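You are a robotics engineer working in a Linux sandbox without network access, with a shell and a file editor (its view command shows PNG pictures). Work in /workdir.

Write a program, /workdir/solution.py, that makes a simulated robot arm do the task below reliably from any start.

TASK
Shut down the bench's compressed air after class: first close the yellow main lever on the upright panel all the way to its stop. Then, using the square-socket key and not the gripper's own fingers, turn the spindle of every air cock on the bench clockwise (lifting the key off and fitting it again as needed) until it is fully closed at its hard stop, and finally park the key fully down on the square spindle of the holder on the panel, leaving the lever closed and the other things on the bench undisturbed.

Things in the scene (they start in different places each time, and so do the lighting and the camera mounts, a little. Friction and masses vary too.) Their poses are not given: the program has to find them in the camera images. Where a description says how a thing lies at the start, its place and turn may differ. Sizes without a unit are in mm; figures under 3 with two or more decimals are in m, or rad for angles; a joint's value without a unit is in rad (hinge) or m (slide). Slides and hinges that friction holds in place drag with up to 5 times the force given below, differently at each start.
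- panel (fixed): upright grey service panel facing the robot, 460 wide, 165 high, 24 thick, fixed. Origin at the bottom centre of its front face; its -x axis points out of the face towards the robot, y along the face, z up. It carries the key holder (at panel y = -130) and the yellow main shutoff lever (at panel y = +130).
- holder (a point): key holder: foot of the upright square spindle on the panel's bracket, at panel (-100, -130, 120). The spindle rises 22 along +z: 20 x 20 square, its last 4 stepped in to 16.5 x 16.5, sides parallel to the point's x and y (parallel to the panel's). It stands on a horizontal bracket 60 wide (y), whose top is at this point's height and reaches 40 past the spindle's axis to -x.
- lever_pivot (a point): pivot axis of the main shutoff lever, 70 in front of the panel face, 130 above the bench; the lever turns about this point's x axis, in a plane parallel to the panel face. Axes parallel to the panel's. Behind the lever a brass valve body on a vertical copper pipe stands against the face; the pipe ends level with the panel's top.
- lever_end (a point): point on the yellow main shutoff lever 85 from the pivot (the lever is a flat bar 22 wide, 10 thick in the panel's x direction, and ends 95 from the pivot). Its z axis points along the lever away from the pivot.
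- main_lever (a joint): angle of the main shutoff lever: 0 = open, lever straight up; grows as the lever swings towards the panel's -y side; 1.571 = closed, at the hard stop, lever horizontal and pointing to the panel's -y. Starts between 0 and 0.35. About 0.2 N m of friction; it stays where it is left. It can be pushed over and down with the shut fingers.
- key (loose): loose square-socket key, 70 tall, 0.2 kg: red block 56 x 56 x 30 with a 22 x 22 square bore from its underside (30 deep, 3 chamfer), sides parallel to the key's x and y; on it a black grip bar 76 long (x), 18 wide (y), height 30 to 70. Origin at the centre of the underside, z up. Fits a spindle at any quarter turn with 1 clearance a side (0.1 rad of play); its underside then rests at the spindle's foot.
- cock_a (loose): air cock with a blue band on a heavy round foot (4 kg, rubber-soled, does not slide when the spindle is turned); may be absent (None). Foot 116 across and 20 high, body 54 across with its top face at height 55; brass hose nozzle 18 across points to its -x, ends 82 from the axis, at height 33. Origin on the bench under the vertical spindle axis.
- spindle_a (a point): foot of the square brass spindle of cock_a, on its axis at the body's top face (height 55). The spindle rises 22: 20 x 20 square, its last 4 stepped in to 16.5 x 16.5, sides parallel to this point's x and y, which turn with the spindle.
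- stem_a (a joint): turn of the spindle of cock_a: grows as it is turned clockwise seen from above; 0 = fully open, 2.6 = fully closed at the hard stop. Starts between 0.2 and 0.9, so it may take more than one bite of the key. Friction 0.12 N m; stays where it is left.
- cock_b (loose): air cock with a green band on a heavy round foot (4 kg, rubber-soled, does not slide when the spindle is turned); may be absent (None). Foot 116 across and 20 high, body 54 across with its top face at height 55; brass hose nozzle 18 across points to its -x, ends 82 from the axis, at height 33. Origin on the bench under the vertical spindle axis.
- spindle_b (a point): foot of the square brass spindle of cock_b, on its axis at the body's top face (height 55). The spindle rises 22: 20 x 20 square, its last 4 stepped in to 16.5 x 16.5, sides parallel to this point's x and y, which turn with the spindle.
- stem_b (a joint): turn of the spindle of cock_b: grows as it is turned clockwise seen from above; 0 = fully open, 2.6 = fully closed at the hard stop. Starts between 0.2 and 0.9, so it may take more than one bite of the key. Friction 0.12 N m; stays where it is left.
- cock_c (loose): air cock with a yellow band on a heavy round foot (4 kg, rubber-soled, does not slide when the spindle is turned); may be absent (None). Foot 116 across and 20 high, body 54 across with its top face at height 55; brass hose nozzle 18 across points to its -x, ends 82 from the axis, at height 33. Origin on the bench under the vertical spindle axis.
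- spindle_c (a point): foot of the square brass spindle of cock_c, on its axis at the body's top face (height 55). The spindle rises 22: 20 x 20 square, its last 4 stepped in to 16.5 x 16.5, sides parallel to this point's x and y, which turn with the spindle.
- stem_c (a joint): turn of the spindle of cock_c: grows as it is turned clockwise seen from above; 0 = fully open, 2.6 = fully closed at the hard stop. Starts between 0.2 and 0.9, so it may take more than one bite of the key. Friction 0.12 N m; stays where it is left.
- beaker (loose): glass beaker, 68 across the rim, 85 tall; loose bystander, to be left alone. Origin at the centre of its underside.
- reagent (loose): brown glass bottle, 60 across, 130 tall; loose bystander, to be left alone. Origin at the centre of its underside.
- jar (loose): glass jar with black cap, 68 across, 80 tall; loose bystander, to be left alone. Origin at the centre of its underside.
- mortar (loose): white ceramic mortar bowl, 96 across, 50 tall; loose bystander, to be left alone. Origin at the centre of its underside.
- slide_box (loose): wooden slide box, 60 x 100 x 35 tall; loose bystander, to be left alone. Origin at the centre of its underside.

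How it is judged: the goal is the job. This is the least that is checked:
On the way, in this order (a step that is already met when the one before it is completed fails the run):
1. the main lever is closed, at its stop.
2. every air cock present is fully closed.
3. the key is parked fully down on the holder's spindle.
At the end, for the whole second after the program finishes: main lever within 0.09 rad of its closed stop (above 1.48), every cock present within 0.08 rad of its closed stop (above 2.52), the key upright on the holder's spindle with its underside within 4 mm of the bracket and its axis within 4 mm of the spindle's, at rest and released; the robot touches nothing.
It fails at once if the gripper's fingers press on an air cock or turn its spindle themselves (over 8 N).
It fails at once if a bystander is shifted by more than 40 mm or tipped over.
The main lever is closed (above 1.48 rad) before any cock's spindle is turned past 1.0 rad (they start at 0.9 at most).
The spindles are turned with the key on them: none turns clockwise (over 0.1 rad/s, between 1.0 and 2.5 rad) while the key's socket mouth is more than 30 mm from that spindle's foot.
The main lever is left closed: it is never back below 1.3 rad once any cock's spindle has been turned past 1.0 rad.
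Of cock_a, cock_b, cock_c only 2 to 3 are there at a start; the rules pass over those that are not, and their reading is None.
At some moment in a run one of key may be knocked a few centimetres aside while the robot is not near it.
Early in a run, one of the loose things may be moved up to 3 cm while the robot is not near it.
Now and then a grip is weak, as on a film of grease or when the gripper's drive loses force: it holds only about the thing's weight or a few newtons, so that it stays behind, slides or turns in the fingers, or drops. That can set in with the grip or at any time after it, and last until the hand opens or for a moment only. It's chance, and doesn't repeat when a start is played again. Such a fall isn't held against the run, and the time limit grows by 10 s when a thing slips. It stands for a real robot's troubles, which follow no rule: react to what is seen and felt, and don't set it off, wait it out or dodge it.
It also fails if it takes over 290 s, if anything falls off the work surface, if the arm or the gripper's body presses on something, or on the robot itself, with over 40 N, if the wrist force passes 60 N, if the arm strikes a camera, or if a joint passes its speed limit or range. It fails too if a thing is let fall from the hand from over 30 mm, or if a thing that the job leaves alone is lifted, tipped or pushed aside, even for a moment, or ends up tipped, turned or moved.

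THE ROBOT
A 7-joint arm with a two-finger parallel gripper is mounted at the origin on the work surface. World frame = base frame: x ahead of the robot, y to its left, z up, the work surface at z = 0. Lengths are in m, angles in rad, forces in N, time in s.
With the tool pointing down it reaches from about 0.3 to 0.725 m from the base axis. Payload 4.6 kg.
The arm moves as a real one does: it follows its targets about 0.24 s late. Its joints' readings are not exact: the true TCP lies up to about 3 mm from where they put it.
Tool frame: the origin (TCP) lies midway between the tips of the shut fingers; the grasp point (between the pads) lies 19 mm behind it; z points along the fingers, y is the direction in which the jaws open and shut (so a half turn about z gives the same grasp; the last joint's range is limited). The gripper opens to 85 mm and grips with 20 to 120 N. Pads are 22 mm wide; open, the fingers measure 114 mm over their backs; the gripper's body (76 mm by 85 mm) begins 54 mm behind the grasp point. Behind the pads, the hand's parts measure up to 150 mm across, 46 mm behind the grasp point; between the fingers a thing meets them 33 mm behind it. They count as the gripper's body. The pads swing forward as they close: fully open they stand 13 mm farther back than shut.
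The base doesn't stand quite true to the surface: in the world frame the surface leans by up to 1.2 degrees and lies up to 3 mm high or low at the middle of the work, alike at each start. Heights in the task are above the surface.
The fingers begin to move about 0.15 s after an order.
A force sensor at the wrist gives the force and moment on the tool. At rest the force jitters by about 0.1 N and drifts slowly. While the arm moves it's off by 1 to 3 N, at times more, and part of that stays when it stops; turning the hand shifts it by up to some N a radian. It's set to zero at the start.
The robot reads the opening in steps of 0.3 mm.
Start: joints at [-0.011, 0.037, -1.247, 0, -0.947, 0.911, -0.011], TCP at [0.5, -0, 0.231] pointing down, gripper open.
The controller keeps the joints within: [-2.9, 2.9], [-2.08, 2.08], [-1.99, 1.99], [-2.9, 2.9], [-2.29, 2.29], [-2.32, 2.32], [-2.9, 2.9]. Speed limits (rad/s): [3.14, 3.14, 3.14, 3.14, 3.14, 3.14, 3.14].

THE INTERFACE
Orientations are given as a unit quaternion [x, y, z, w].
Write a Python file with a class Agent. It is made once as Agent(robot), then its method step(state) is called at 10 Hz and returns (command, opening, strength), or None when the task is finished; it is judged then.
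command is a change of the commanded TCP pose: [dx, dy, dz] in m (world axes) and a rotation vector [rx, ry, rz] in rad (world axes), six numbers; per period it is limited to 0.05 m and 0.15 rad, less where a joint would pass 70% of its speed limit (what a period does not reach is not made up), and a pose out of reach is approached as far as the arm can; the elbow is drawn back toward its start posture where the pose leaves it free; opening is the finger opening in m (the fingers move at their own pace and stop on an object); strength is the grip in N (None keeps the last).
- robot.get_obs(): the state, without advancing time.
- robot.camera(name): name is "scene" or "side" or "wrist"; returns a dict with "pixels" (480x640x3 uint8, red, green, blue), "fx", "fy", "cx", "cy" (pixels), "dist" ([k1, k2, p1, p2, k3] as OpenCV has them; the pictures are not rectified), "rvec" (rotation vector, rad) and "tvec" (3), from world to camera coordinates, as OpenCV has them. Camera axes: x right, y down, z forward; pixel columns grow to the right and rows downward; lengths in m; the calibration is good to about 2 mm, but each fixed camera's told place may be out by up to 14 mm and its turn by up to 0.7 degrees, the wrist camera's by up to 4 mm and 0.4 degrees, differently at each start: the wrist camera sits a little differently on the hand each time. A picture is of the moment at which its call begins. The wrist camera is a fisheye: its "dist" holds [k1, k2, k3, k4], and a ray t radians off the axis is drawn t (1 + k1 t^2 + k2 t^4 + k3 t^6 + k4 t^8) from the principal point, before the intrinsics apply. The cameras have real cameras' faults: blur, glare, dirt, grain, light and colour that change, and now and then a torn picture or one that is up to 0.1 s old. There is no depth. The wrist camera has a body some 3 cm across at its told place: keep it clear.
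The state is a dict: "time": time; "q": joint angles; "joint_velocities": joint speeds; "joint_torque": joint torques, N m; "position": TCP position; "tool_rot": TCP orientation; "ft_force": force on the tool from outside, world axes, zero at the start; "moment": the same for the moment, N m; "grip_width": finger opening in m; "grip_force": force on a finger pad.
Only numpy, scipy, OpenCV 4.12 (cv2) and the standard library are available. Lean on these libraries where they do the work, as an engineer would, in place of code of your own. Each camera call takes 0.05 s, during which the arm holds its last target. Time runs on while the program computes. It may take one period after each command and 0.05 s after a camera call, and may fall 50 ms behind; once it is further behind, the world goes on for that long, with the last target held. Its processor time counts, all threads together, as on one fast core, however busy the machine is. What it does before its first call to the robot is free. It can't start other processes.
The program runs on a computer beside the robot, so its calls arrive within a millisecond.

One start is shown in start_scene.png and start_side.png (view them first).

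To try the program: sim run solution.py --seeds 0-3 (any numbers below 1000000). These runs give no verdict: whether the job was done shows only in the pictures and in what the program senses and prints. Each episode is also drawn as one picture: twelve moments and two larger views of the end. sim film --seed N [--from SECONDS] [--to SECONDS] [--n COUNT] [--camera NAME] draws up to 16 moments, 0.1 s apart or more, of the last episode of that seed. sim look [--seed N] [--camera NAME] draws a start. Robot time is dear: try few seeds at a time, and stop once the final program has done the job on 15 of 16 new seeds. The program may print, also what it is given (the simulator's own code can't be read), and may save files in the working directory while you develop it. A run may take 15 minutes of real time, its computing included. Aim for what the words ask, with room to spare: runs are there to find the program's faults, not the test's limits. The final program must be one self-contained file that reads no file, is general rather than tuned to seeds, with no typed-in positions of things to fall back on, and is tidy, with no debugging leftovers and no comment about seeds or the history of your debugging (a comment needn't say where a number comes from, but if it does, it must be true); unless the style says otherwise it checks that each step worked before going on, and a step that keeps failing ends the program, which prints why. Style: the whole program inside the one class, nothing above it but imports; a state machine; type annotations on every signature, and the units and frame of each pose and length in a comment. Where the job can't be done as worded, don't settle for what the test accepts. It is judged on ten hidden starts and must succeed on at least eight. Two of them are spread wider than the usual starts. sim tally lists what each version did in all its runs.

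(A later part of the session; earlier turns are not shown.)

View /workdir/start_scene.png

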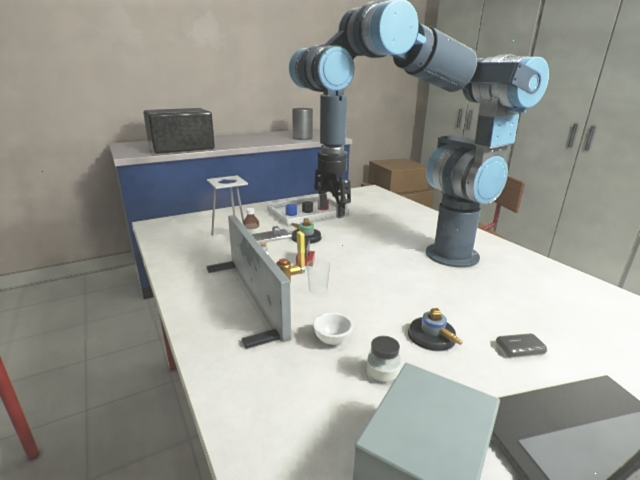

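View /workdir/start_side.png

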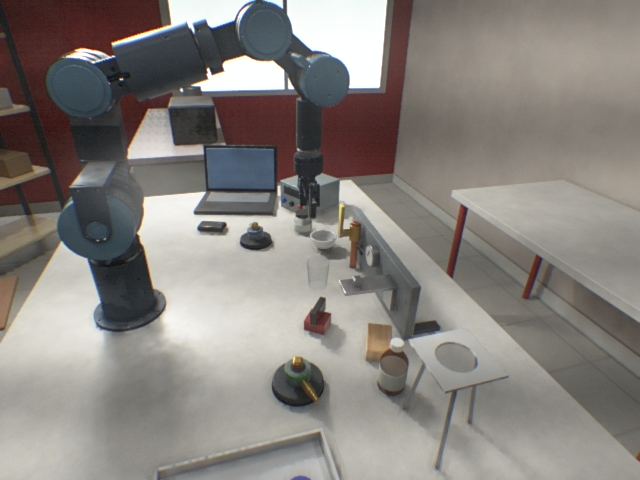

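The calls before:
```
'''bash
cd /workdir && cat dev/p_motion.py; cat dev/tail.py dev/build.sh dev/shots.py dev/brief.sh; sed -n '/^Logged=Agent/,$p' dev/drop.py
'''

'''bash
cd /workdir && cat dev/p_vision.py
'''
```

```text
    # ------------------------------------------------------------------ motion

    def _hand_rot(self, pose: np.ndarray) -> np.ndarray:
        """Rotation from the hand frame into the bench frame, for a hand pose."""
        return self._rot("z", pose[3]) @ self._rot("y", pose[4]) @ self._rot("x", pose[5])

    def _measured(self) -> np.ndarray:
        """The hand pose that the joints' readings give."""
        bench_rot, bench_shift = self._bench(self.calib)
        rot = bench_rot.T @ Rotation.from_quat(self.obs["tool_rot"]).as_matrix() * [1, -1, -1]
        angles = Rotation.from_matrix(rot).as_euler("ZYX")
        angles[0] = self.target[3] + self._wrap(angles[0] - self.target[3], 2 * np.pi)
        return np.r_[(self.obs["position"] - bench_shift) @ bench_rot, angles]

    def _resync(self) -> None:
        """Take the measured pose of the resting, unloaded arm for the commanded one."""
        self.sent = np.array(self.obs["position"]), Rotation.from_quat(self.obs["tool_rot"]).as_matrix()
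        self.target = self._measured()

    def _zero_force(self) -> None:
        """Take the present force and moment for those out of contact."""
        self.tare = np.r_[self.obs["ft_force"], self.obs["moment"]]

    def _force(self) -> np.ndarray:
        """Contact force on the tool (N, world axes)."""
        return self.obs["ft_force"] - self.tare[:3]

    def _torque(self) -> float:
        """Contact moment (N m) about the vertical; positive when it resists a clockwise turn."""
        return float(self.obs["moment"][2] - self.tare[5])

    def _lifted(self, height: float) -> np.ndarray:
        """The commanded hand pose, raised to height (m, bench frame) if it is lower."""
        return np.r_[self.target[:2], max(height, self.target[2]), self.target[3:]]

    def _wait(self, periods: int) -> Generator:
        """Hold the target for some control periods."""
        for _ in range(periods):
            yield

    def _move(self, goal: np.ndarray, speed: float = 0.22, settle: bool = True) -> Generator:
        """Move in a line to a hand pose at a mean speed (m/s); backs off and gives False on a bump."""
        start, change = self.target.copy(), goal - self.target
        seconds = max(np.linalg.norm(change[:3]) / speed, abs(change[3]) / 0.8, abs(change[4:]).max() / 0.4)
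        periods = int(np.ceil(seconds * 10)) + 2
        before, passed = np.array(self.obs["ft_force"]), [start] * 6
        for period in range(1, periods + (7 if settle else 1)):
            self.target = start + change * (0.5 - 0.5 * np.cos(np.pi * min(period / periods, 1.0)))
            passed.append(self.target)
            yield
            if np.linalg.norm(self.obs["ft_force"]) > max(np.linalg.norm(before), 3.0) + 12.0:
                self.target = passed[-7]
                yield from self._wait(6)
                return False
        return True

    def _travel(self, goal: np.ndarray, height: float) -> Generator:
        """Rise to height (m, bench frame), cross over to above a hand pose, and stay at that height."""
        above = np.r_[goal[:2], height, goal[3:]]
        risen = self.target[2] > height - 0.001 or (yield from self._move(self._lifted(height), settle=False))
        if not (risen and (yield from self._move(above))):
            raise RuntimeError("the hand met something where the way should be free")
        if np.linalg.norm((self._measured() - above)[:4]) > 0.008:  # a joint limit held the arm back
            self._resync()
            yield from self._move(above, 0.1)

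    def _follow(self, poses: list[np.ndarray], speed: float) -> Generator:
        """Move through hand poses at speed (m/s); gives False on a bump."""
        for pose in poses:
            if not np.allclose(pose, self.target, atol=0.0005) and not (yield from self._move(pose, speed)):
                return False
        return True

    def _comply(self) -> None:
        """Let the target give way sideways to the contact force."""
        force = self._force()[:2]
        excess = max(np.linalg.norm(force) - 1.5, 0.0)
        self.target[:2] += force / (excess + 1.5) * min(excess * 4e-5, 0.0004)

    def _lower(self, floor: float, slow_from: float) -> Generator:
        """Lower the held key until it rests on something (True) or the TCP is at floor (m, bench frame)."""
        heights = []
        while self.target[2] > floor and self._holding():
            height = self._measured()[2]
            self.target[2] -= 0.0006 if self.target[2] > slow_from else 0.00035
            self.target[3] += np.clip(self._torque() * 0.02, -0.005, 0.005) * (abs(self._torque()) > 0.08)
            self._comply()
            if self._force()[2] > 4.0:
                self.target[2] = max(self.target[2], height - 0.0005)
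                heights.append(height)
            if len(heights) >= 6 and heights[-6] - height < 0.0003:
                return True
            yield
        return False

    def _wrench(self) -> Generator:
        """Force (N) and moment (N m) in world axes, averaged over three periods."""
        total = np.zeros(6)
        for _ in range(3):
            total += np.r_[self.obs["ft_force"], self.obs["moment"]] / 3
            yield
        return total

    def _slide_on(self, seat: float) -> Generator:
        """From just above a spindle, work the key down to its foot at height seat (m, bench frame).

        If the key stands on an edge, the wrist's moment shows on which side, and the key hops that way.
        """
        seated, yaw = seat - self.grip[2], self.target[3]
        self._zero_force()
        for twist in (0.0, 0.0, 0.0, 0.12, 0.12, -0.12, -0.12, 0.0):
            if not (yield from self._lower(seated - 0.009, seated + 0.006)):
                return False
            stuck = self._measured()
            if stuck[2] < seated + 0.009:
                self.grip[2] = seat - stuck[2]
                return True
            loaded = yield from self._wrench()
            self.target[2] = stuck[2] + 0.0012
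            yield from self._wait(5)
            self.tare = yield from self._wrench()
            force, moment = np.split(loaded - self.tare, 2)
            moment -= np.cross([0.0, 0.0, self.grip[2] - self.SENSOR_HEIGHT], force)
            side = np.array([-moment[1], moment[0]])
            self.target[:2] += 0.0014 * side / (np.linalg.norm(side) + 1e-9)
            self.target[3] = yaw + twist
            yield from self._wait(3)
        return False

    def _draw_off(self, height: float) -> Generator:
        """Raise the TCP to height (m, bench frame), giving way to the spindle and easing off if it binds."""
        for _ in range(60):
            if self.target[2] >= height:
                break
            if self._force()[2] > -15.0:
                self.target[2] = min(self.target[2] + 0.002, height)
            self.target[3] += np.clip(self._torque() * 0.02, -0.005, 0.005)
            self._comply()
            yield
        yield from self._wait(4)

    def _release(self) -> Generator:
        """Let go of the key, opening no wider than there is sure to be room for."""
        self.opening, self.carrying = 0.03, False
        yield from self._wait(6)

    def _holding(self) -> bool:
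        """Whether the fingers stand as they do on the key's bar."""
        return 0.012 < self.obs["grip_width"] < 0.022

    def _yaw_range(self, place: np.ndarray, spread: float) -> tuple[float, float]:
        """Hand yaws (rad) within spread of the arm's plane when it reaches to place (m, bench frame)."""
        heading = float(np.arctan2(place[1], place[0]))
        return heading - spread, heading + spread

    def _look_from_above(self, place: np.ndarray, height: float, yaw: float) -> Generator:
        """A view with the camera over place (m, bench frame), the TCP at height (m), and about yaw (rad)."""
        yaw = np.clip(yaw, *self._yaw_range(place, 1.2))
        hand = np.r_[place[:3] - self._rot("z", yaw) @ self.CAMERA_OFFSET, yaw, 0.0, 0.0]
        yield from self._travel(hand, height)
        return (yield from self._look())

    def _sweep(self) -> Generator:
        """Views from all the survey's poses."""
        views = []
        for x, y, yaw in self.SURVEY:
            yield from self._travel(np.array([x, y, 0.0, yaw, 0.0, 0.0]), self.HIGH)
            views.append((yield from self._look()))
        return views

    def _look(self) -> Generator:
        """A wrist view from where the hand rests: the median of three pictures."""
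        yield
        shots = [self.robot.camera("wrist") for _ in range(3)]
        first, second, third = (shot["pixels"] for shot in shots)
        median = np.maximum(np.minimum(first, second), np.minimum(np.maximum(first, second), third))
        return self._make_view(shots[-1], median)

    def _lever_pose(self, angle: float) -> np.ndarray:
        """Hand pose at which the shut fingers' tip touches the lever when it stands at angle (rad)."""
        touch = self.PIVOT + self._rot("x", angle) @ [0.0, 0.011, 0.072] + [0.0, 0.01, 0.0]
        far = np.linalg.norm(self._place(self.panel, self.PIVOT)[:2]) - 0.66
        return np.r_[self._place(self.panel, touch), self.panel[3], -np.clip(3.0 * far, 0.0, 0.25), 0.0]

    def _hand_at(self, place: np.ndarray, height: float, yaw: float) -> np.ndarray:
        """Hand pose that holds the key over place (m, bench frame), its underside at height (m), at yaw (rad)."""
        return np.r_[np.r_[place[:2], height] - self._rot("z", yaw) @ self.grip, yaw, 0.0, 0.0]


import pickle,time
Base=Agent
class Agent(Base):
    def __init__(s,robot):
        super().__init__(robot); s.log=[]; s.shots=[]; s.tag=''; s.name='/workdir/data/r_%d.pkl'%(time.time()*1e6%1e12)
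        np.set_printoptions(precision=4,suppress=True,linewidth=200)
        def wrap(n,f):
            def g():
                s.tag=n; t=s.obs['time']; r=yield from f(); n=='choose' or print('%.0f %s -> %s'%(t,n,r), s.note(n)); return r
            return g
        s.states={n:wrap(n,f) for n,f in s.states.items()}
    def note(s,n):
        if n=='survey': return '%s calib %s cocks %s'%(s.panel,s.calib,[((c['pose'][:3]-s.panel[:3])@s._rot('z',s.panel[3]))[:2].round(3).tolist() for c in s.cocks])
        if n=='close_lever': return '%.3f'%s.panel[4]
        if n in('find_key','check_end'): return '%s %s'%(s.key,s.mk)
        if n=='look_at_cock': return '%s sup %.2f stops %d bite %s held %s'%(s.cock['pose'],s.mc,s.cock['stops'],np.array(s.bite),s.hk)
        if n=='make_room': return str(s.hk)
        if n=='grasp_key': return '%s %s'%(s.grip,s.grip_seen)
        L=[l for l in s.log if l[1]==n][-150:]
        if n in('fit_key','park_key'): return 'at %s off %s'%(s._measured()[2]+s.grip[2] if n=='fit_key' else '',(s.so*1000).round(1))
        if n=='turn': return 'peakM %.2f'%max(l[4][5] for l in L)
        return ''
    mk=mc=hk=0; so=np.zeros(4)
    def _slide_on(s,seat):
        s.hops=0; a=s.target.copy(); r=yield from super()._slide_on(seat); m=s._measured(); s.so=np.r_[m[:2]-a[:2],m[2]+s.grip[2]-seat,m[3]-a[3],s.hops/2000]; return r
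    def _wrench(s):
        s.hops+=1; return (yield from super()._wrench())
    def _measure_key(s,n):
        s.mk=yield from super()._measure_key(n); s.mk=(round(float(s.mk[0]),2),s.mk[1]); return s.mk
    def _measure_cock(s,*a):
        r=yield from super()._measure_cock(*a); s.mc=r[0]; return r
    def _held_key(s,v):
        r=super()._held_key(v); s.hk=(round(float(r[0]),2),((r[1]-s.grip_seen)*1000).round(1)); return r
    def _make_view(s,shot,px):
        s.shots.append(dict(shot,pixels=px,obs=s.obs,hand=s._measured(),calib=s.calib.copy(),tag=s.tag,panel=s.panel)); return super()._make_view(shot,px)
    def step(s,st):
        try: r=super().step(st)
        except Exception:
            import traceback; print(traceback.format_exc()); r=None
        s.log.append((st['time'],s.tag,s.target.copy(),s._measured(),np.r_[st['ft_force'],st['moment']],st['grip_width'],st['grip_force']))
        if r is None or st['time']>280:
            print(s.name); pickle.dump((s.shots,s.log),open(s.name,'wb')); return None
        return r
cd /workdir; cat dev/p_head.py dev/p_ctrl.py dev/p_motion.py dev/p_vision.py > solution.py; cat solution.py dev/tail.py > dev/run.py
import pickle,numpy as np,cv2,sys
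ims=[]
for spec in sys.argv[1:]:
    f,a,b=spec.split(':'); sh,_=pickle.load(open(f,'rb'))[:2]
    for s in sh:
        if float(a)<=s['obs']['time']<=float(b):
            p=s['pixels'][100:310,200:440,::-1].astype(float); p=np.clip(p*200/np.percentile(p,85),0,255).astype(np.uint8)
            im=cv2.resize(p,None,fx=2,fy=2,interpolation=cv2.INTER_CUBIC); cv2.putText(im,'%s %.0f %s'%(f[-7:-4],s['obs']['time'],s['tag']),(3,15),0,.55,(0,0,255),2); ims.append(im)
ims+=[ims[0]*0]*(-len(ims)%4)
cv2.imwrite('m0.png',np.vstack([np.hstack(ims[i:i+4]) for i in range(0,len(ims),4)]))
grep -E "^seed.*(ran|fail)|peaks| s: |Gave|check_end|\.pkl|Error|Trace|grasp_key -> set" $1 | cut -c1-170
Logged=Agent
class Agent(Logged):
    n=0; hold=0; last=0
    def step(s,st):
        r=super().step(st)
        if r is None: return r
        if s.n<3 and s.carrying and s._holding() and s.tag=='look_at_cock' and st['time']>s.last+12 and np.linalg.norm(r[0][:2])>0.004 and s.log[-6][1]==s.tag:
            s.n+=1; s.hold=5; s.last=st['time']; print('INJECT drop',round(st['time']),st['position'])
        if s.hold: s.hold-=1; return r[0],0.022,r[2]
        if s.n==3 and s.tag=='fit_key': pickle.dump((s.shots,s.log),open(s.name,'wb')); print(s.name); return None
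        return r
```

```text
    # ------------------------------------------------------------------ geometry

    @staticmethod
    def _rot(axis: str, angle: float) -> np.ndarray:
        """Matrix of a turn by angle (rad) about axis 'x', 'y' or 'z'."""
        return cv2.Rodrigues(np.eye(3)["xyz".index(axis)] * angle)[0]

    @staticmethod
    def _wrap(angle: float, period: float) -> float:
        """The angle (rad) brought into -period/2 .. period/2."""
        return (angle + period / 2) % period - period / 2

    def _place(self, pose: np.ndarray, points: np.ndarray) -> np.ndarray:
        """Points (m) from the frame of a thing or hand at pose into the bench frame."""
        return points @ self._rot("z", pose[3]).T + pose[:3]

    @staticmethod
    def _bench(calib: np.ndarray) -> tuple[np.ndarray, np.ndarray]:
        """Rotation and shift (m) that take bench coordinates into world coordinates."""
        rot = cv2.Rodrigues(np.array([calib[6], calib[7], 0.0]))[0]
        middle = np.array([0.5, 0.0, 0.0])
        return rot, middle - rot @ middle + [0.0, 0.0, calib[8]]

    @staticmethod
    def _box_edges(box: tuple, step: float, top_only: bool = False) -> np.ndarray:
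        """Samples every step (m) along a box's edges, each (point, one face normal, the other)."""
        limits, axes, samples = np.reshape(box, (3, 2)), np.eye(3), []
        for along, i, j in ((0, 1, 2), (1, 0, 2)) if top_only else ((0, 1, 2), (1, 0, 2), (2, 0, 1)):
            length = limits[along, 1] - limits[along, 0]
            count = max(2, round(length / step))
            for side_i in (0, 1):
                for side_j in (1,) if j == 2 else (0, 1):
                    for part in (np.arange(count) + 1) / (count + 1):
                        point = (axes[along] * (limits[along, 0] + part * length)
                                 + axes[i] * limits[i, side_i] + axes[j] * limits[j, side_j])
                        samples.append([point, axes[i] * (2 * side_i - 1), axes[j] * (2 * side_j - 1)])
        return np.array(samples)

    @staticmethod
    def _rim_edges(radius: float, height: float, count: int, up: float) -> np.ndarray:
        """Samples along the top (up = 1) or bottom (up = -1) rim of an upright cylinder, in m."""
        angles = np.arange(count) * 2 * np.pi / count
        outward = np.c_[np.cos(angles), np.sin(angles), np.zeros(count)]
        return np.stack([outward * radius + [0, 0, height], outward, np.tile([0, 0, up], (count, 1))], 1)

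    def _build_models(self) -> dict[str, dict[str, np.ndarray]]:
        """Edge models in the things' own frames (m): the fixed edges, and those moved by the joint."""
        shoulder = self._box_edges((-0.01, 0.01, -0.01, 0.01, 0.0, 0.018), 0.004, True)
        rest = np.zeros((2, 3))
        bracket = self._box_edges(self.BRACKET, 0.006, True)
        return {
            "panel": {"fixed": np.concatenate([self._box_edges(self.SLAB, 0.012, True), bracket]),
                      "moving": self._box_edges(self.LEVER, 0.008)},
            "holder": {"fixed": np.concatenate([bracket - np.vstack([self.HOLDER, rest]), shoulder]),
                       "moving": np.zeros((0, 3, 3))},
            "cock": {"fixed": np.concatenate([self._rim_edges(0.056, 0.0153, 48, 1.0),
                                              self._rim_edges(0.0577, 0.0025, 48, -1.0),
                                              self._rim_edges(0.029, 0.0513, 32, 1.0)]),
                     "moving": shoulder + np.vstack([[0, 0, 0.055], rest])},
            "key": {"fixed": np.zeros((0, 3, 3)),
                    "moving": np.concatenate([self._box_edges(self.KEY_BLOCK, 0.005),
                                              self._box_edges(self.KEY_BAR, 0.005)])},
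        }

    def _joint(self, kind: str, angle: float) -> tuple[np.ndarray, np.ndarray]:
        """Rotation and shift (m) of a thing's moving part in the thing's frame, at angle (rad)."""
        if kind == "panel":
            return self._rot("x", angle), self.PIVOT
        if kind == "key":
            rot, grasp = self._rot("y", angle), np.array([0.0, 0.0, 0.055])
            return rot, grasp - rot @ grasp
        return self._rot("z", -angle), np.zeros(3)

    def _edges(self, kind: str, pose: np.ndarray) -> np.ndarray:
        """Edge samples of a thing at pose, in the bench frame (m)."""
        rot, shift = self._joint(kind, pose[4])
        moving = self.models[kind]["moving"] @ rot.T
        moving[:, 0] += shift
        edges = np.concatenate([self.models[kind]["fixed"], moving]) @ self._rot("z", pose[3]).T
        edges[:, 0] += pose[:3]
        return edges

    # ------------------------------------------------------------------ camera

    def _make_view(self, shot: dict, pixels: np.ndarray) -> dict:
        """A wrist picture, white-balanced on the bench top, with its colour maps and told pose."""
        image = cv2.GaussianBlur(pixels.astype(np.float32), (0, 0), 0.6)
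        patch = image[90:270:4, 170:470:4].reshape(-1, 3)
        level = patch.sum(1)
        image /= np.maximum(np.median(patch[level >= np.median(level)], 0), 1.0)
        red, green, blue = cv2.split(image)
        total = red + green + blue + 0.2
        usable = np.zeros(image.shape[:2], np.float32)
        cv2.circle(usable, (round(shot["cx"]), round(shot["cy"])), 270, 1.0, -1)
        usable[268:] = 0.0  # the hand fills the picture's lower part
        return {"image": image, "usable": usable, "log": np.log(total),
                "red": np.clip((red - green - np.maximum(green - blue, 0)) / total / 0.2, 0, 1),
                "yellow": np.clip((np.minimum(red, green) - blue) / total / 0.12, 0, 1),
                "rot": cv2.Rodrigues(np.asarray(shot["rvec"], float))[0], "shift": np.ravel(shot["tvec"]),
                "focal": np.array([shot["fx"], shot["fy"]]), "centre": np.array([shot["cx"], shot["cy"]]),
                "dist": np.ravel(shot["dist"])}

    def _camera(self, view: dict, calib: np.ndarray) -> tuple[np.ndarray, np.ndarray]:
        """Rotation and shift (m) from bench coordinates into the view's true camera coordinates."""
        bench_rot, bench_shift = self._bench(calib)
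        mount = cv2.Rodrigues(calib[3:6].copy())[0]
        return mount @ view["rot"] @ bench_rot, mount @ (view["rot"] @ bench_shift + view["shift"]) + calib[:3]

    def _eye(self, view: dict) -> np.ndarray:
        """Where the view's camera stood (m, bench frame)."""
        rot, shift = self._camera(view, self.calib)
        return -rot.T @ shift

    def _project(self, view: dict, points: np.ndarray, calib: np.ndarray | None = None) -> np.ndarray:
        """Pixels (column, row) of bench-frame points (m) in a fisheye view."""
        rot, shift = self._camera(view, self.calib if calib is None else calib)
        local = points @ rot.T + shift
        off_axis = np.hypot(local[..., 0], local[..., 1]) + 1e-9
        angle = np.arctan2(off_axis, local[..., 2])
        drawn = angle * np.polyval([*view["dist"][::-1], 1.0], angle * angle)
        return local[..., :2] * (drawn / off_axis)[..., None] * view["focal"] + view["centre"]

    @staticmethod
    def _sample(image: np.ndarray, pixels: np.ndarray) -> np.ndarray:
        """Interpolated image values at an (n, 2) or (n, m, 2) array of pixels."""
        grid = pixels.astype(np.float32)
        if grid.ndim == 2:
            return cv2.remap(image, grid[None], None, cv2.INTER_LINEAR)[0]
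        return cv2.remap(image, grid, None, cv2.INTER_LINEAR)

    def _behind_panel(self, points: np.ndarray, eye: np.ndarray) -> np.ndarray:
        """Which bench-frame points (m) the panel, its bracket or the closed lever hides from an eye (m) above."""
        rot = self._rot("z", self.panel[3])
        local, eye = (points - self.panel[:3]) @ rot, (eye - self.panel[:3]) @ rot
        hidden = (local[..., 0] > -0.01) & (abs(local[..., 1]) < self.SLAB[3])
        for (x0, x1, y0, y1, underside, top), rim in ((self.BRACKET, 0.003), (self.CLOSED_LEVER, 0.007)):
            rise = ((underside + top) / 2 - local[..., 2]) / (eye[2] - local[..., 2])
            x, y = (local[..., axis] + (eye[axis] - local[..., axis]) * rise for axis in (0, 1))
            hidden |= (local[..., 2] < underside) & (x > x0 - rim) & (x < x1 + rim) & (y > y0 - rim) & (y < y1 + rim)
        return hidden

    def _colour(self, views: list[dict], name: str, points: np.ndarray) -> np.ndarray:
        """How 'red' or 'yellow' (0..1) the views show each row of an (n, m, 3) array of bench points (m)."""
        total, weight = np.zeros(len(points)), np.full(len(points), 3.0)
        for view in views:
            pixels = self._project(view, points)
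            usable = self._sample(view["usable"], pixels)
            if points[..., 2].max() < self.BRACKET[4]:
                usable = usable * ~self._behind_panel(points, self._eye(view))
            total += (self._sample(view[name], pixels) * usable).sum(1)
            weight += usable.sum(1)
        return total / weight

    # ------------------------------------------------------------------ coarse search

    def _map_places(self) -> np.ndarray:
        """Bench x + iy (m) of every map cell."""
        rows, cols = np.indices(self.MAP_SHAPE)
        return self.MAP_ORIGIN + (rows + 1j * cols) * self.CELL

    def _top_maps(self, views: list[dict], height: float) -> dict[str, np.ndarray]:
        """The views fused into top-down maps of the plane at height (m) above the bench.

        'slope' is the direction in which brightness grows, as a complex number; 'edge' is its
        square, which does not tell the bright side from the dark one; 'faint' is the same for the
        weak edges of glass.
        """
        places = self._map_places()
        points = np.dstack([places.real, places.imag, np.full(self.MAP_SHAPE, height)])
        maps, weights = dict.fromkeys(("slope", "edge", "faint", "red", "yellow"), 0.0), 0.1
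        for view in views:
            pixels, ray = self._project(view, points), points - self._eye(view)
            weight = self._sample(view["usable"], pixels) * (ray[..., 2] ** 2 / (ray ** 2).sum(2)) ** 2
            if height < self.BRACKET[4]:
                weight = weight * ~self._behind_panel(points, self._eye(view))
            along_x, along_y = np.gradient(cv2.GaussianBlur(self._sample(view["log"], pixels), (0, 0), 1.0))
            gradient, power = along_x + 1j * along_y, along_x ** 2 + along_y ** 2
            slope = gradient / np.sqrt(power + 0.03 ** 2)
            layers = {"slope": slope, "edge": slope ** 2,
                      "faint": gradient ** 2 / (power + 0.004 ** 2) / (1 + power / 0.1 ** 2),
                      "red": self._sample(view["red"], pixels), "yellow": self._sample(view["yellow"], pixels)}
            maps = {name: maps[name] + weight * layer for name, layer in layers.items()}
            weights = weights + weight
        return {name: (layer / weights).astype(np.complex64) for name, layer in maps.items()}

    def _correlate(self, layers: list[tuple], yaws: np.ndarray) -> tuple[np.ndarray, np.ndarray]:
        """Best score and its yaw (rad) for a template's origin in every map cell.

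        A layer is (map, template points as x + iy in m, their weights, how many times the
        weights turn when the template turns once).
        """
        spectra = [fft.fft2(layer[0]) for layer in layers]
        best, best_yaw = np.full(self.MAP_SHAPE, -np.inf), np.zeros(self.MAP_SHAPE)
        for yaw in yaws:
            total = 0.0
            for spectrum, (_, points, weights, order) in zip(spectra, layers):
                cells = points * np.exp(1j * yaw) / self.CELL
                kernel = np.zeros(self.MAP_SHAPE, np.complex64)
                np.add.at(kernel, (np.rint(cells.real).astype(int), np.rint(cells.imag).astype(int)),
                          weights * np.exp(1j * order * yaw) / len(points))
                total = total + spectrum * fft.fft2(kernel).conj()
            score = fft.ifft2(total).real
            best_yaw[score > best] = yaw
            best = np.maximum(best, score)
        return best, best_yaw

    def _peaks(self, score: np.ndarray, yaw: np.ndarray, reach: float, count: int) -> list[tuple[float, np.ndarray]]:
        """The highest separate peaks within reach (m) of the base axis, as (score, pose)."""
        places = self._map_places()
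        peak = (score == ndimage.maximum_filter(score, 41)) & (abs(places) > 0.26) & (abs(places) < reach)
        found = [(float(value), np.array([place.real, place.imag, 0.0, angle, 0.0]))
                 for value, place, angle in zip(score[peak], places[peak], yaw[peak])]
        return [found[index] for index in np.argsort(-score[peak])[:count]]

    def _outline(self, maps: dict, box: tuple, weight: float) -> tuple:
        """Template layer for the outline of a box's top face."""
        edges = self._box_edges(box, 0.004, True)
        return (maps["edge"], edges[:, 0] @ [1, 1j, 0], weight * (edges[:, 1] @ [1, 1j, 0]) ** 2, 2)

    @staticmethod
    def _patch(x0: float, x1: float, y0: float, y1: float) -> np.ndarray:
        """Points (x + iy, m) that fill a rectangle."""
        return (np.arange(x0, x1, 0.002)[:, None] + 1j * np.arange(y0, y1, 0.002)).ravel()

    def _search_panel(self, views: list[dict]) -> np.ndarray:
        """Rough pose of the panel, from its top face, bracket and brass valve."""
        top, shelf = self._top_maps(views, 0.165), self._top_maps(views, 0.125)
        layers = [self._outline(top, self.SLAB, 1.0), self._outline(shelf, self.BRACKET, 1.0),
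                  (shelf["yellow"], self._patch(-0.074, -0.01, 0.12, 0.14), 0.5, 0)]
        pose = self._peaks(*self._correlate(layers, np.arange(-0.5, 0.5, 0.02)), 0.9, 1)[0][1]
        pose[4] = self._lever_angle(views, pose)
        return pose

    def _lever_angle(self, views: list[dict], panel: np.ndarray) -> float:
        """The lever angle (rad) at which the views show most yellow along the lever."""
        angles = np.arange(-0.1, 1.75, 0.02)
        bar = np.array([[0.0, y, z] for y in (-0.009, 0.0, 0.009) for z in np.arange(0.04, 0.095, 0.005)])
        points = np.array([self._place(panel, bar @ self._rot("x", angle).T + self.PIVOT) for angle in angles])
        return float(angles[np.argmax(ndimage.gaussian_filter1d(self._colour(views, "yellow", points), 3))])

    def _search_cocks(self, views: list[dict]) -> list[tuple[float, np.ndarray]]:
        """Scores and rough poses of the likeliest cocks: a dark round foot under a brass spindle."""
        foot, body, top = (self._top_maps(views, height) for height in (0.014, 0.052, 0.072))
        circle = np.exp(2j * np.pi * np.arange(96) / 96)
        layers = [(foot["slope"], 0.058 * circle, circle, 1), (body["edge"], 0.029 * circle, 0.5 * circle ** 2, 2),
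                  (top["yellow"], self._patch(-0.007, 0.008, -0.007, 0.008), 0.5, 0),
                  (top["yellow"], 0.036 * circle, -0.5, 0)]
        return self._peaks(*self._correlate(layers, np.zeros(1)), 0.76, 6)

    def _search_bystanders(self, views: list[dict]) -> np.ndarray:
        """Points (m, bench frame) on those of the five bystanders that are seen."""
        maps = {height: self._top_maps(views, height) for height in (0.003, 0.035, 0.05, 0.079, 0.085, 0.126)}
        circle = np.exp(2j * np.pi * np.arange(64) / 64)
        box = (-0.03, 0.03, -0.05, 0.05, 0.0, 0.035)

        def rim(radius: float, height: float, weight: float, name: str = "edge") -> tuple:
            return maps[height][name], radius * circle, weight * circle ** 2, 2

        # Each is (template, least score, profile as (radius, height) in m); the slide box has no profile.
        bottle = ([(maps[0.126]["slope"], 0.015 * circle, -circle, 1), (maps[0.085]["slope"], 0.03 * circle, circle, 1),
                   (maps[0.085]["red"], 0.024 * circle, 1.0, 0), (maps[0.085]["red"], 0.004 * circle, -0.5, 0)],
                  0.95, ((0.03, 0.03), (0.03, 0.06), (0.03, 0.09), (0.022, 0.105), (0.015, 0.118), (0.015, 0.13)))
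        slide_box = ([self._outline(maps[0.035], box, 1.0),
                      (maps[0.035]["yellow"], self._patch(-0.028, 0.029, -0.048, 0.049), 1.0, 0)], 0.85, ())
        mortar = ([rim(0.047, 0.05, 1.0), rim(0.041, 0.05, 0.5)], 0.6, ((0.04, 0.025), (0.048, 0.05)))
        jar = ([rim(0.032, 0.079, 1.0), rim(0.033, 0.003, 0.5)], 0.55, ((0.034, 0.03), (0.034, 0.055), (0.034, 0.08)))
        beaker = ([rim(radius, height, 0.5, name) for radius, height in ((0.0335, 0.085), (0.0265, 0.003))
                   for name in ("edge", "faint")],
                  0.5, ((0.03, 0.03), (0.032, 0.06), (0.034, 0.085)))
        taken = [(cock["pose"], 0.088) for cock in self.cocks] + [(self.key, 0.062)]
        clouds = [np.zeros((0, 3))]
        for layers, least, profile in (bottle, slide_box, mortar, jar, beaker):
            score, yaw = self._correlate(layers, np.zeros(1) if profile else np.arange(0, np.pi, 0.15))
            for other, distance in taken:
                score[abs(self._map_places() - complex(*other[:2])) < distance] = -1.0
            value, pose = self._peaks(score, yaw, 0.85, 1)[0]
            if value > least:
                taken.append((pose, 0.06))
                rims = [self._rim_edges(radius, height, 36, 1.0) for radius, height in profile]
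                clouds.append(self._place(pose, np.concatenate(rims or [self._box_edges(box, 0.006, True)])[:, 0]))
        return np.concatenate(clouds)

    def _search_key(self, views: list[dict], height: float) -> tuple[float, np.ndarray]:
        """Score and rough pose of the key standing upright with its underside at height (m)."""
        block, bar = self._top_maps(views, height + 0.027), self._top_maps(views, height + 0.068)
        strip = self._patch(-0.026, 0.027, 0.012, 0.027)
        layers = [(block["red"], np.r_[strip, -strip], 1.5, 0),
                  (bar["red"], self._patch(-0.036, 0.037, -0.007, 0.008), -0.7, 0),
                  self._outline(block, self.KEY_BLOCK, 0.5), self._outline(bar, self.KEY_BAR, 0.5)]
        score, pose = self._peaks(*self._correlate(layers, np.arange(0, np.pi, 0.1)), 0.76, 1)[0]
        pose[2] = height
        return score, pose

    # ------------------------------------------------------------------ fine fit

    def _visible(self, kind: str, pose: np.ndarray, edges: np.ndarray, eye: np.ndarray) -> np.ndarray:
        """Which of a thing's edge samples can be seen from eye (m, bench frame)."""
        rays = eye - edges[:, 0]
        facing = np.einsum("nij,nj->ni", edges[:, 1:], rays) > 0
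        seen = facing.any(1)
        if kind == "cock":  # of the foot only the outline counts
            seen[:96] &= ~facing[:96].all(1)
        if kind == "key":  # the block and the bar hide parts of each other
            rot, shift = self._joint(kind, pose[4])
            turn = self._rot("z", pose[3])
            start, ray = ((edges[:, 0] - pose[:3]) @ turn - shift) @ rot, rays @ turn @ rot + 1e-9
            for box in (self.KEY_BLOCK, self.KEY_BAR):
                cuts = (np.reshape(box, (3, 2)) - start[..., None]) / ray[..., None]
                enter, leave = cuts.min(2).max(1), cuts.max(2).min(1)
                seen &= leave < np.maximum(enter, 0.0) + 0.005
        if kind in ("cock", "key"):
            seen &= ~self._behind_panel(edges[:, 0], eye)
        return seen

    def _match(self, view: dict, kind: str, pose: np.ndarray, span: float) -> dict[str, np.ndarray]:
        """For a thing's visible edge samples, the picture's edges within span pixels across them."""
        edges = self._edges(kind, pose)
        pixels = self._project(view, edges[:, 0])
        along = self._project(view, edges[:, 0] + 0.001 * np.cross(edges[:, 1], edges[:, 2])) - pixels
        length = np.linalg.norm(along, axis=1)
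        index = np.flatnonzero(self._visible(kind, pose, edges, self._eye(view)) & (length > 0.25)
                               & (self._sample(view["usable"], pixels) > 0.99))
        if not len(index):
            return {"index": index, "offset": np.zeros(0), "weight": np.zeros(0)}
        pixels, along = pixels[index], along[index] / length[index, None]
        across = along[:, ::-1] * [1, -1]
        steps = np.arange(-span - 1, span + 1.1, 0.5)
        line = pixels[:, None] + steps[:, None] * across[:, None]
        profile = sum(self._sample(view["image"], line + shift * along[:, None]) for shift in (-1, 0, 1)) / 3
        change = np.linalg.norm(profile[:, 2:] - profile[:, :-2], axis=2) / np.sqrt(profile[:, 1:-1].sum(2) + 0.3)
        steps, middle = steps[2:-2], change[:, 1:-1]
        is_peak = (middle >= change[:, :-2]) & (middle > change[:, 2:])
        best = np.argmax(is_peak * np.sqrt(middle) * np.exp(-0.5 * (steps / span) ** 2), 1)
        rows = np.arange(len(index))
        before, at, after = change[rows, best], change[rows, best + 1], change[rows, best + 2]
        offset = steps[best] + np.clip(0.25 * (after - before) / (2 * at - before - after + 1e-6), -0.5, 0.5)
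        return {"index": index, "across": across, "offset": offset, "pixels": pixels + offset[:, None] * across,
                "weight": is_peak[rows, best] * at ** 2 / (at ** 2 + 0.04 ** 2)}

    def _fit(self, views: list[dict], things: list[tuple[str, np.ndarray, tuple]], spans: tuple,
             calibrate: bool = False) -> list[tuple[float, np.ndarray]]:
        """Fit things (kind, pose, sigma) to the views' edges; gives each one's (support 0..1, pose).

        sigma is how far each element of the pose may be out (m, rad); spans are the search
        widths (pixels) of the rounds. With calibrate, self.calib is fitted along with them.
        """
        kinds, size = [thing[0] for thing in things], 5 * len(things)
        prior = np.concatenate([thing[1] for thing in things] + [self.calib])
        scale = np.concatenate([thing[2] for thing in things] + [self.CALIB_SIGMA * calibrate])
        free = np.flatnonzero(scale)

        def unpack(moves: np.ndarray) -> tuple[np.ndarray, np.ndarray]:
            values = prior.copy()
            values[free] += moves * scale[free]
            return values[:size].reshape(-1, 5), values[size:]

        def residuals(moves: np.ndarray, matches: list[list[dict]], soft: float) -> np.ndarray:
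            poses, calib = unpack(moves)
            points = [self._edges(kind, pose)[:, 0] for kind, pose in zip(kinds, poses)]
            errors = [((self._project(view, edge[match["index"]], calib) - match["pixels"]) * match["across"]).sum(1)
                      * match["weight"] for edge, row in zip(points, matches)
                      for view, match in zip(views, row) if len(match["index"])]
            errors = np.concatenate(errors + [np.zeros(0)])
            return np.r_[np.sign(errors) * soft * np.sqrt(np.log1p((errors / soft) ** 2)), moves]

        def match_all(moves: np.ndarray, span: float) -> list[list[dict]]:
            poses, self.calib = unpack(moves)
            return [[self._match(view, kind, pose, span) for view in views] for kind, pose in zip(kinds, poses)]

        moves = np.zeros(len(free))
        for span in spans:
            moves = least_squares(residuals, moves, args=(match_all(moves, span), span / 3), max_nfev=4).x
        support = [np.concatenate([match["weight"] * (abs(match["offset"]) < 1.0) for match in row] + [[0.0]]).mean()
                   for row in match_all(moves, 2.0)]
        return list(zip(support, unpack(moves)[0]))

    def _nozzle_yaw(self, views: list[dict], cock: np.ndarray) -> float:
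        """Yaw (rad, bench frame) of a cock, whose brass nozzle points to its -x."""
        yaws = np.arange(0, 2 * np.pi, 0.02)
        nozzle = np.array([[-x, y, 0.034] for x in np.arange(0.04, 0.078, 0.004) for y in (-0.004, 0.0, 0.004)])
        points = np.array([self._place(np.r_[cock[:3], yaw], nozzle) for yaw in yaws])
        return float(yaws[np.argmax(ndimage.gaussian_filter1d(self._colour(views, "yellow", points), 4, mode="wrap"))])

    def _spindle_yaw(self, view: dict, cock: np.ndarray) -> float:
        """Yaw (rad, bench frame, up to quarter turns) of a spindle: bright brass corners on a dark ground."""
        angles = np.arange(64) * 2 * np.pi / 64
        rings = np.array([np.c_[radius * np.cos(angles), radius * np.sin(angles), np.full(64, 0.073)]
                          for radius in (0.010, 0.011, 0.012, 0.013)])
        brass = self._sample(view["image"], self._project(view, rings + cock[:3])) @ [1.0, 0.3, -0.9]
        return float(np.angle((brass * np.exp(4j * angles)).sum()) / 4 - np.pi / 4)

    def _held_key(self, view: dict) -> tuple[float, np.ndarray]:
        """Support, and the held key's socket mouth from the TCP (m, along the key's axes) and its pitch (rad)."""
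        hand = self._measured()
        guess = np.r_[self._place(hand, self.grip), hand[3], 0.0]
        support, pose = self._fit([view], [("key", guess, (0.005, 0.005, 0.005, 0, 0.1))], (6, 4, 3, 2, 2))[0]
        mouth = (pose[:3] - hand[:3]) @ self._rot("z", hand[3]) + self._joint("key", pose[4])[1]
        return support, np.r_[mouth, pose[4]]
```

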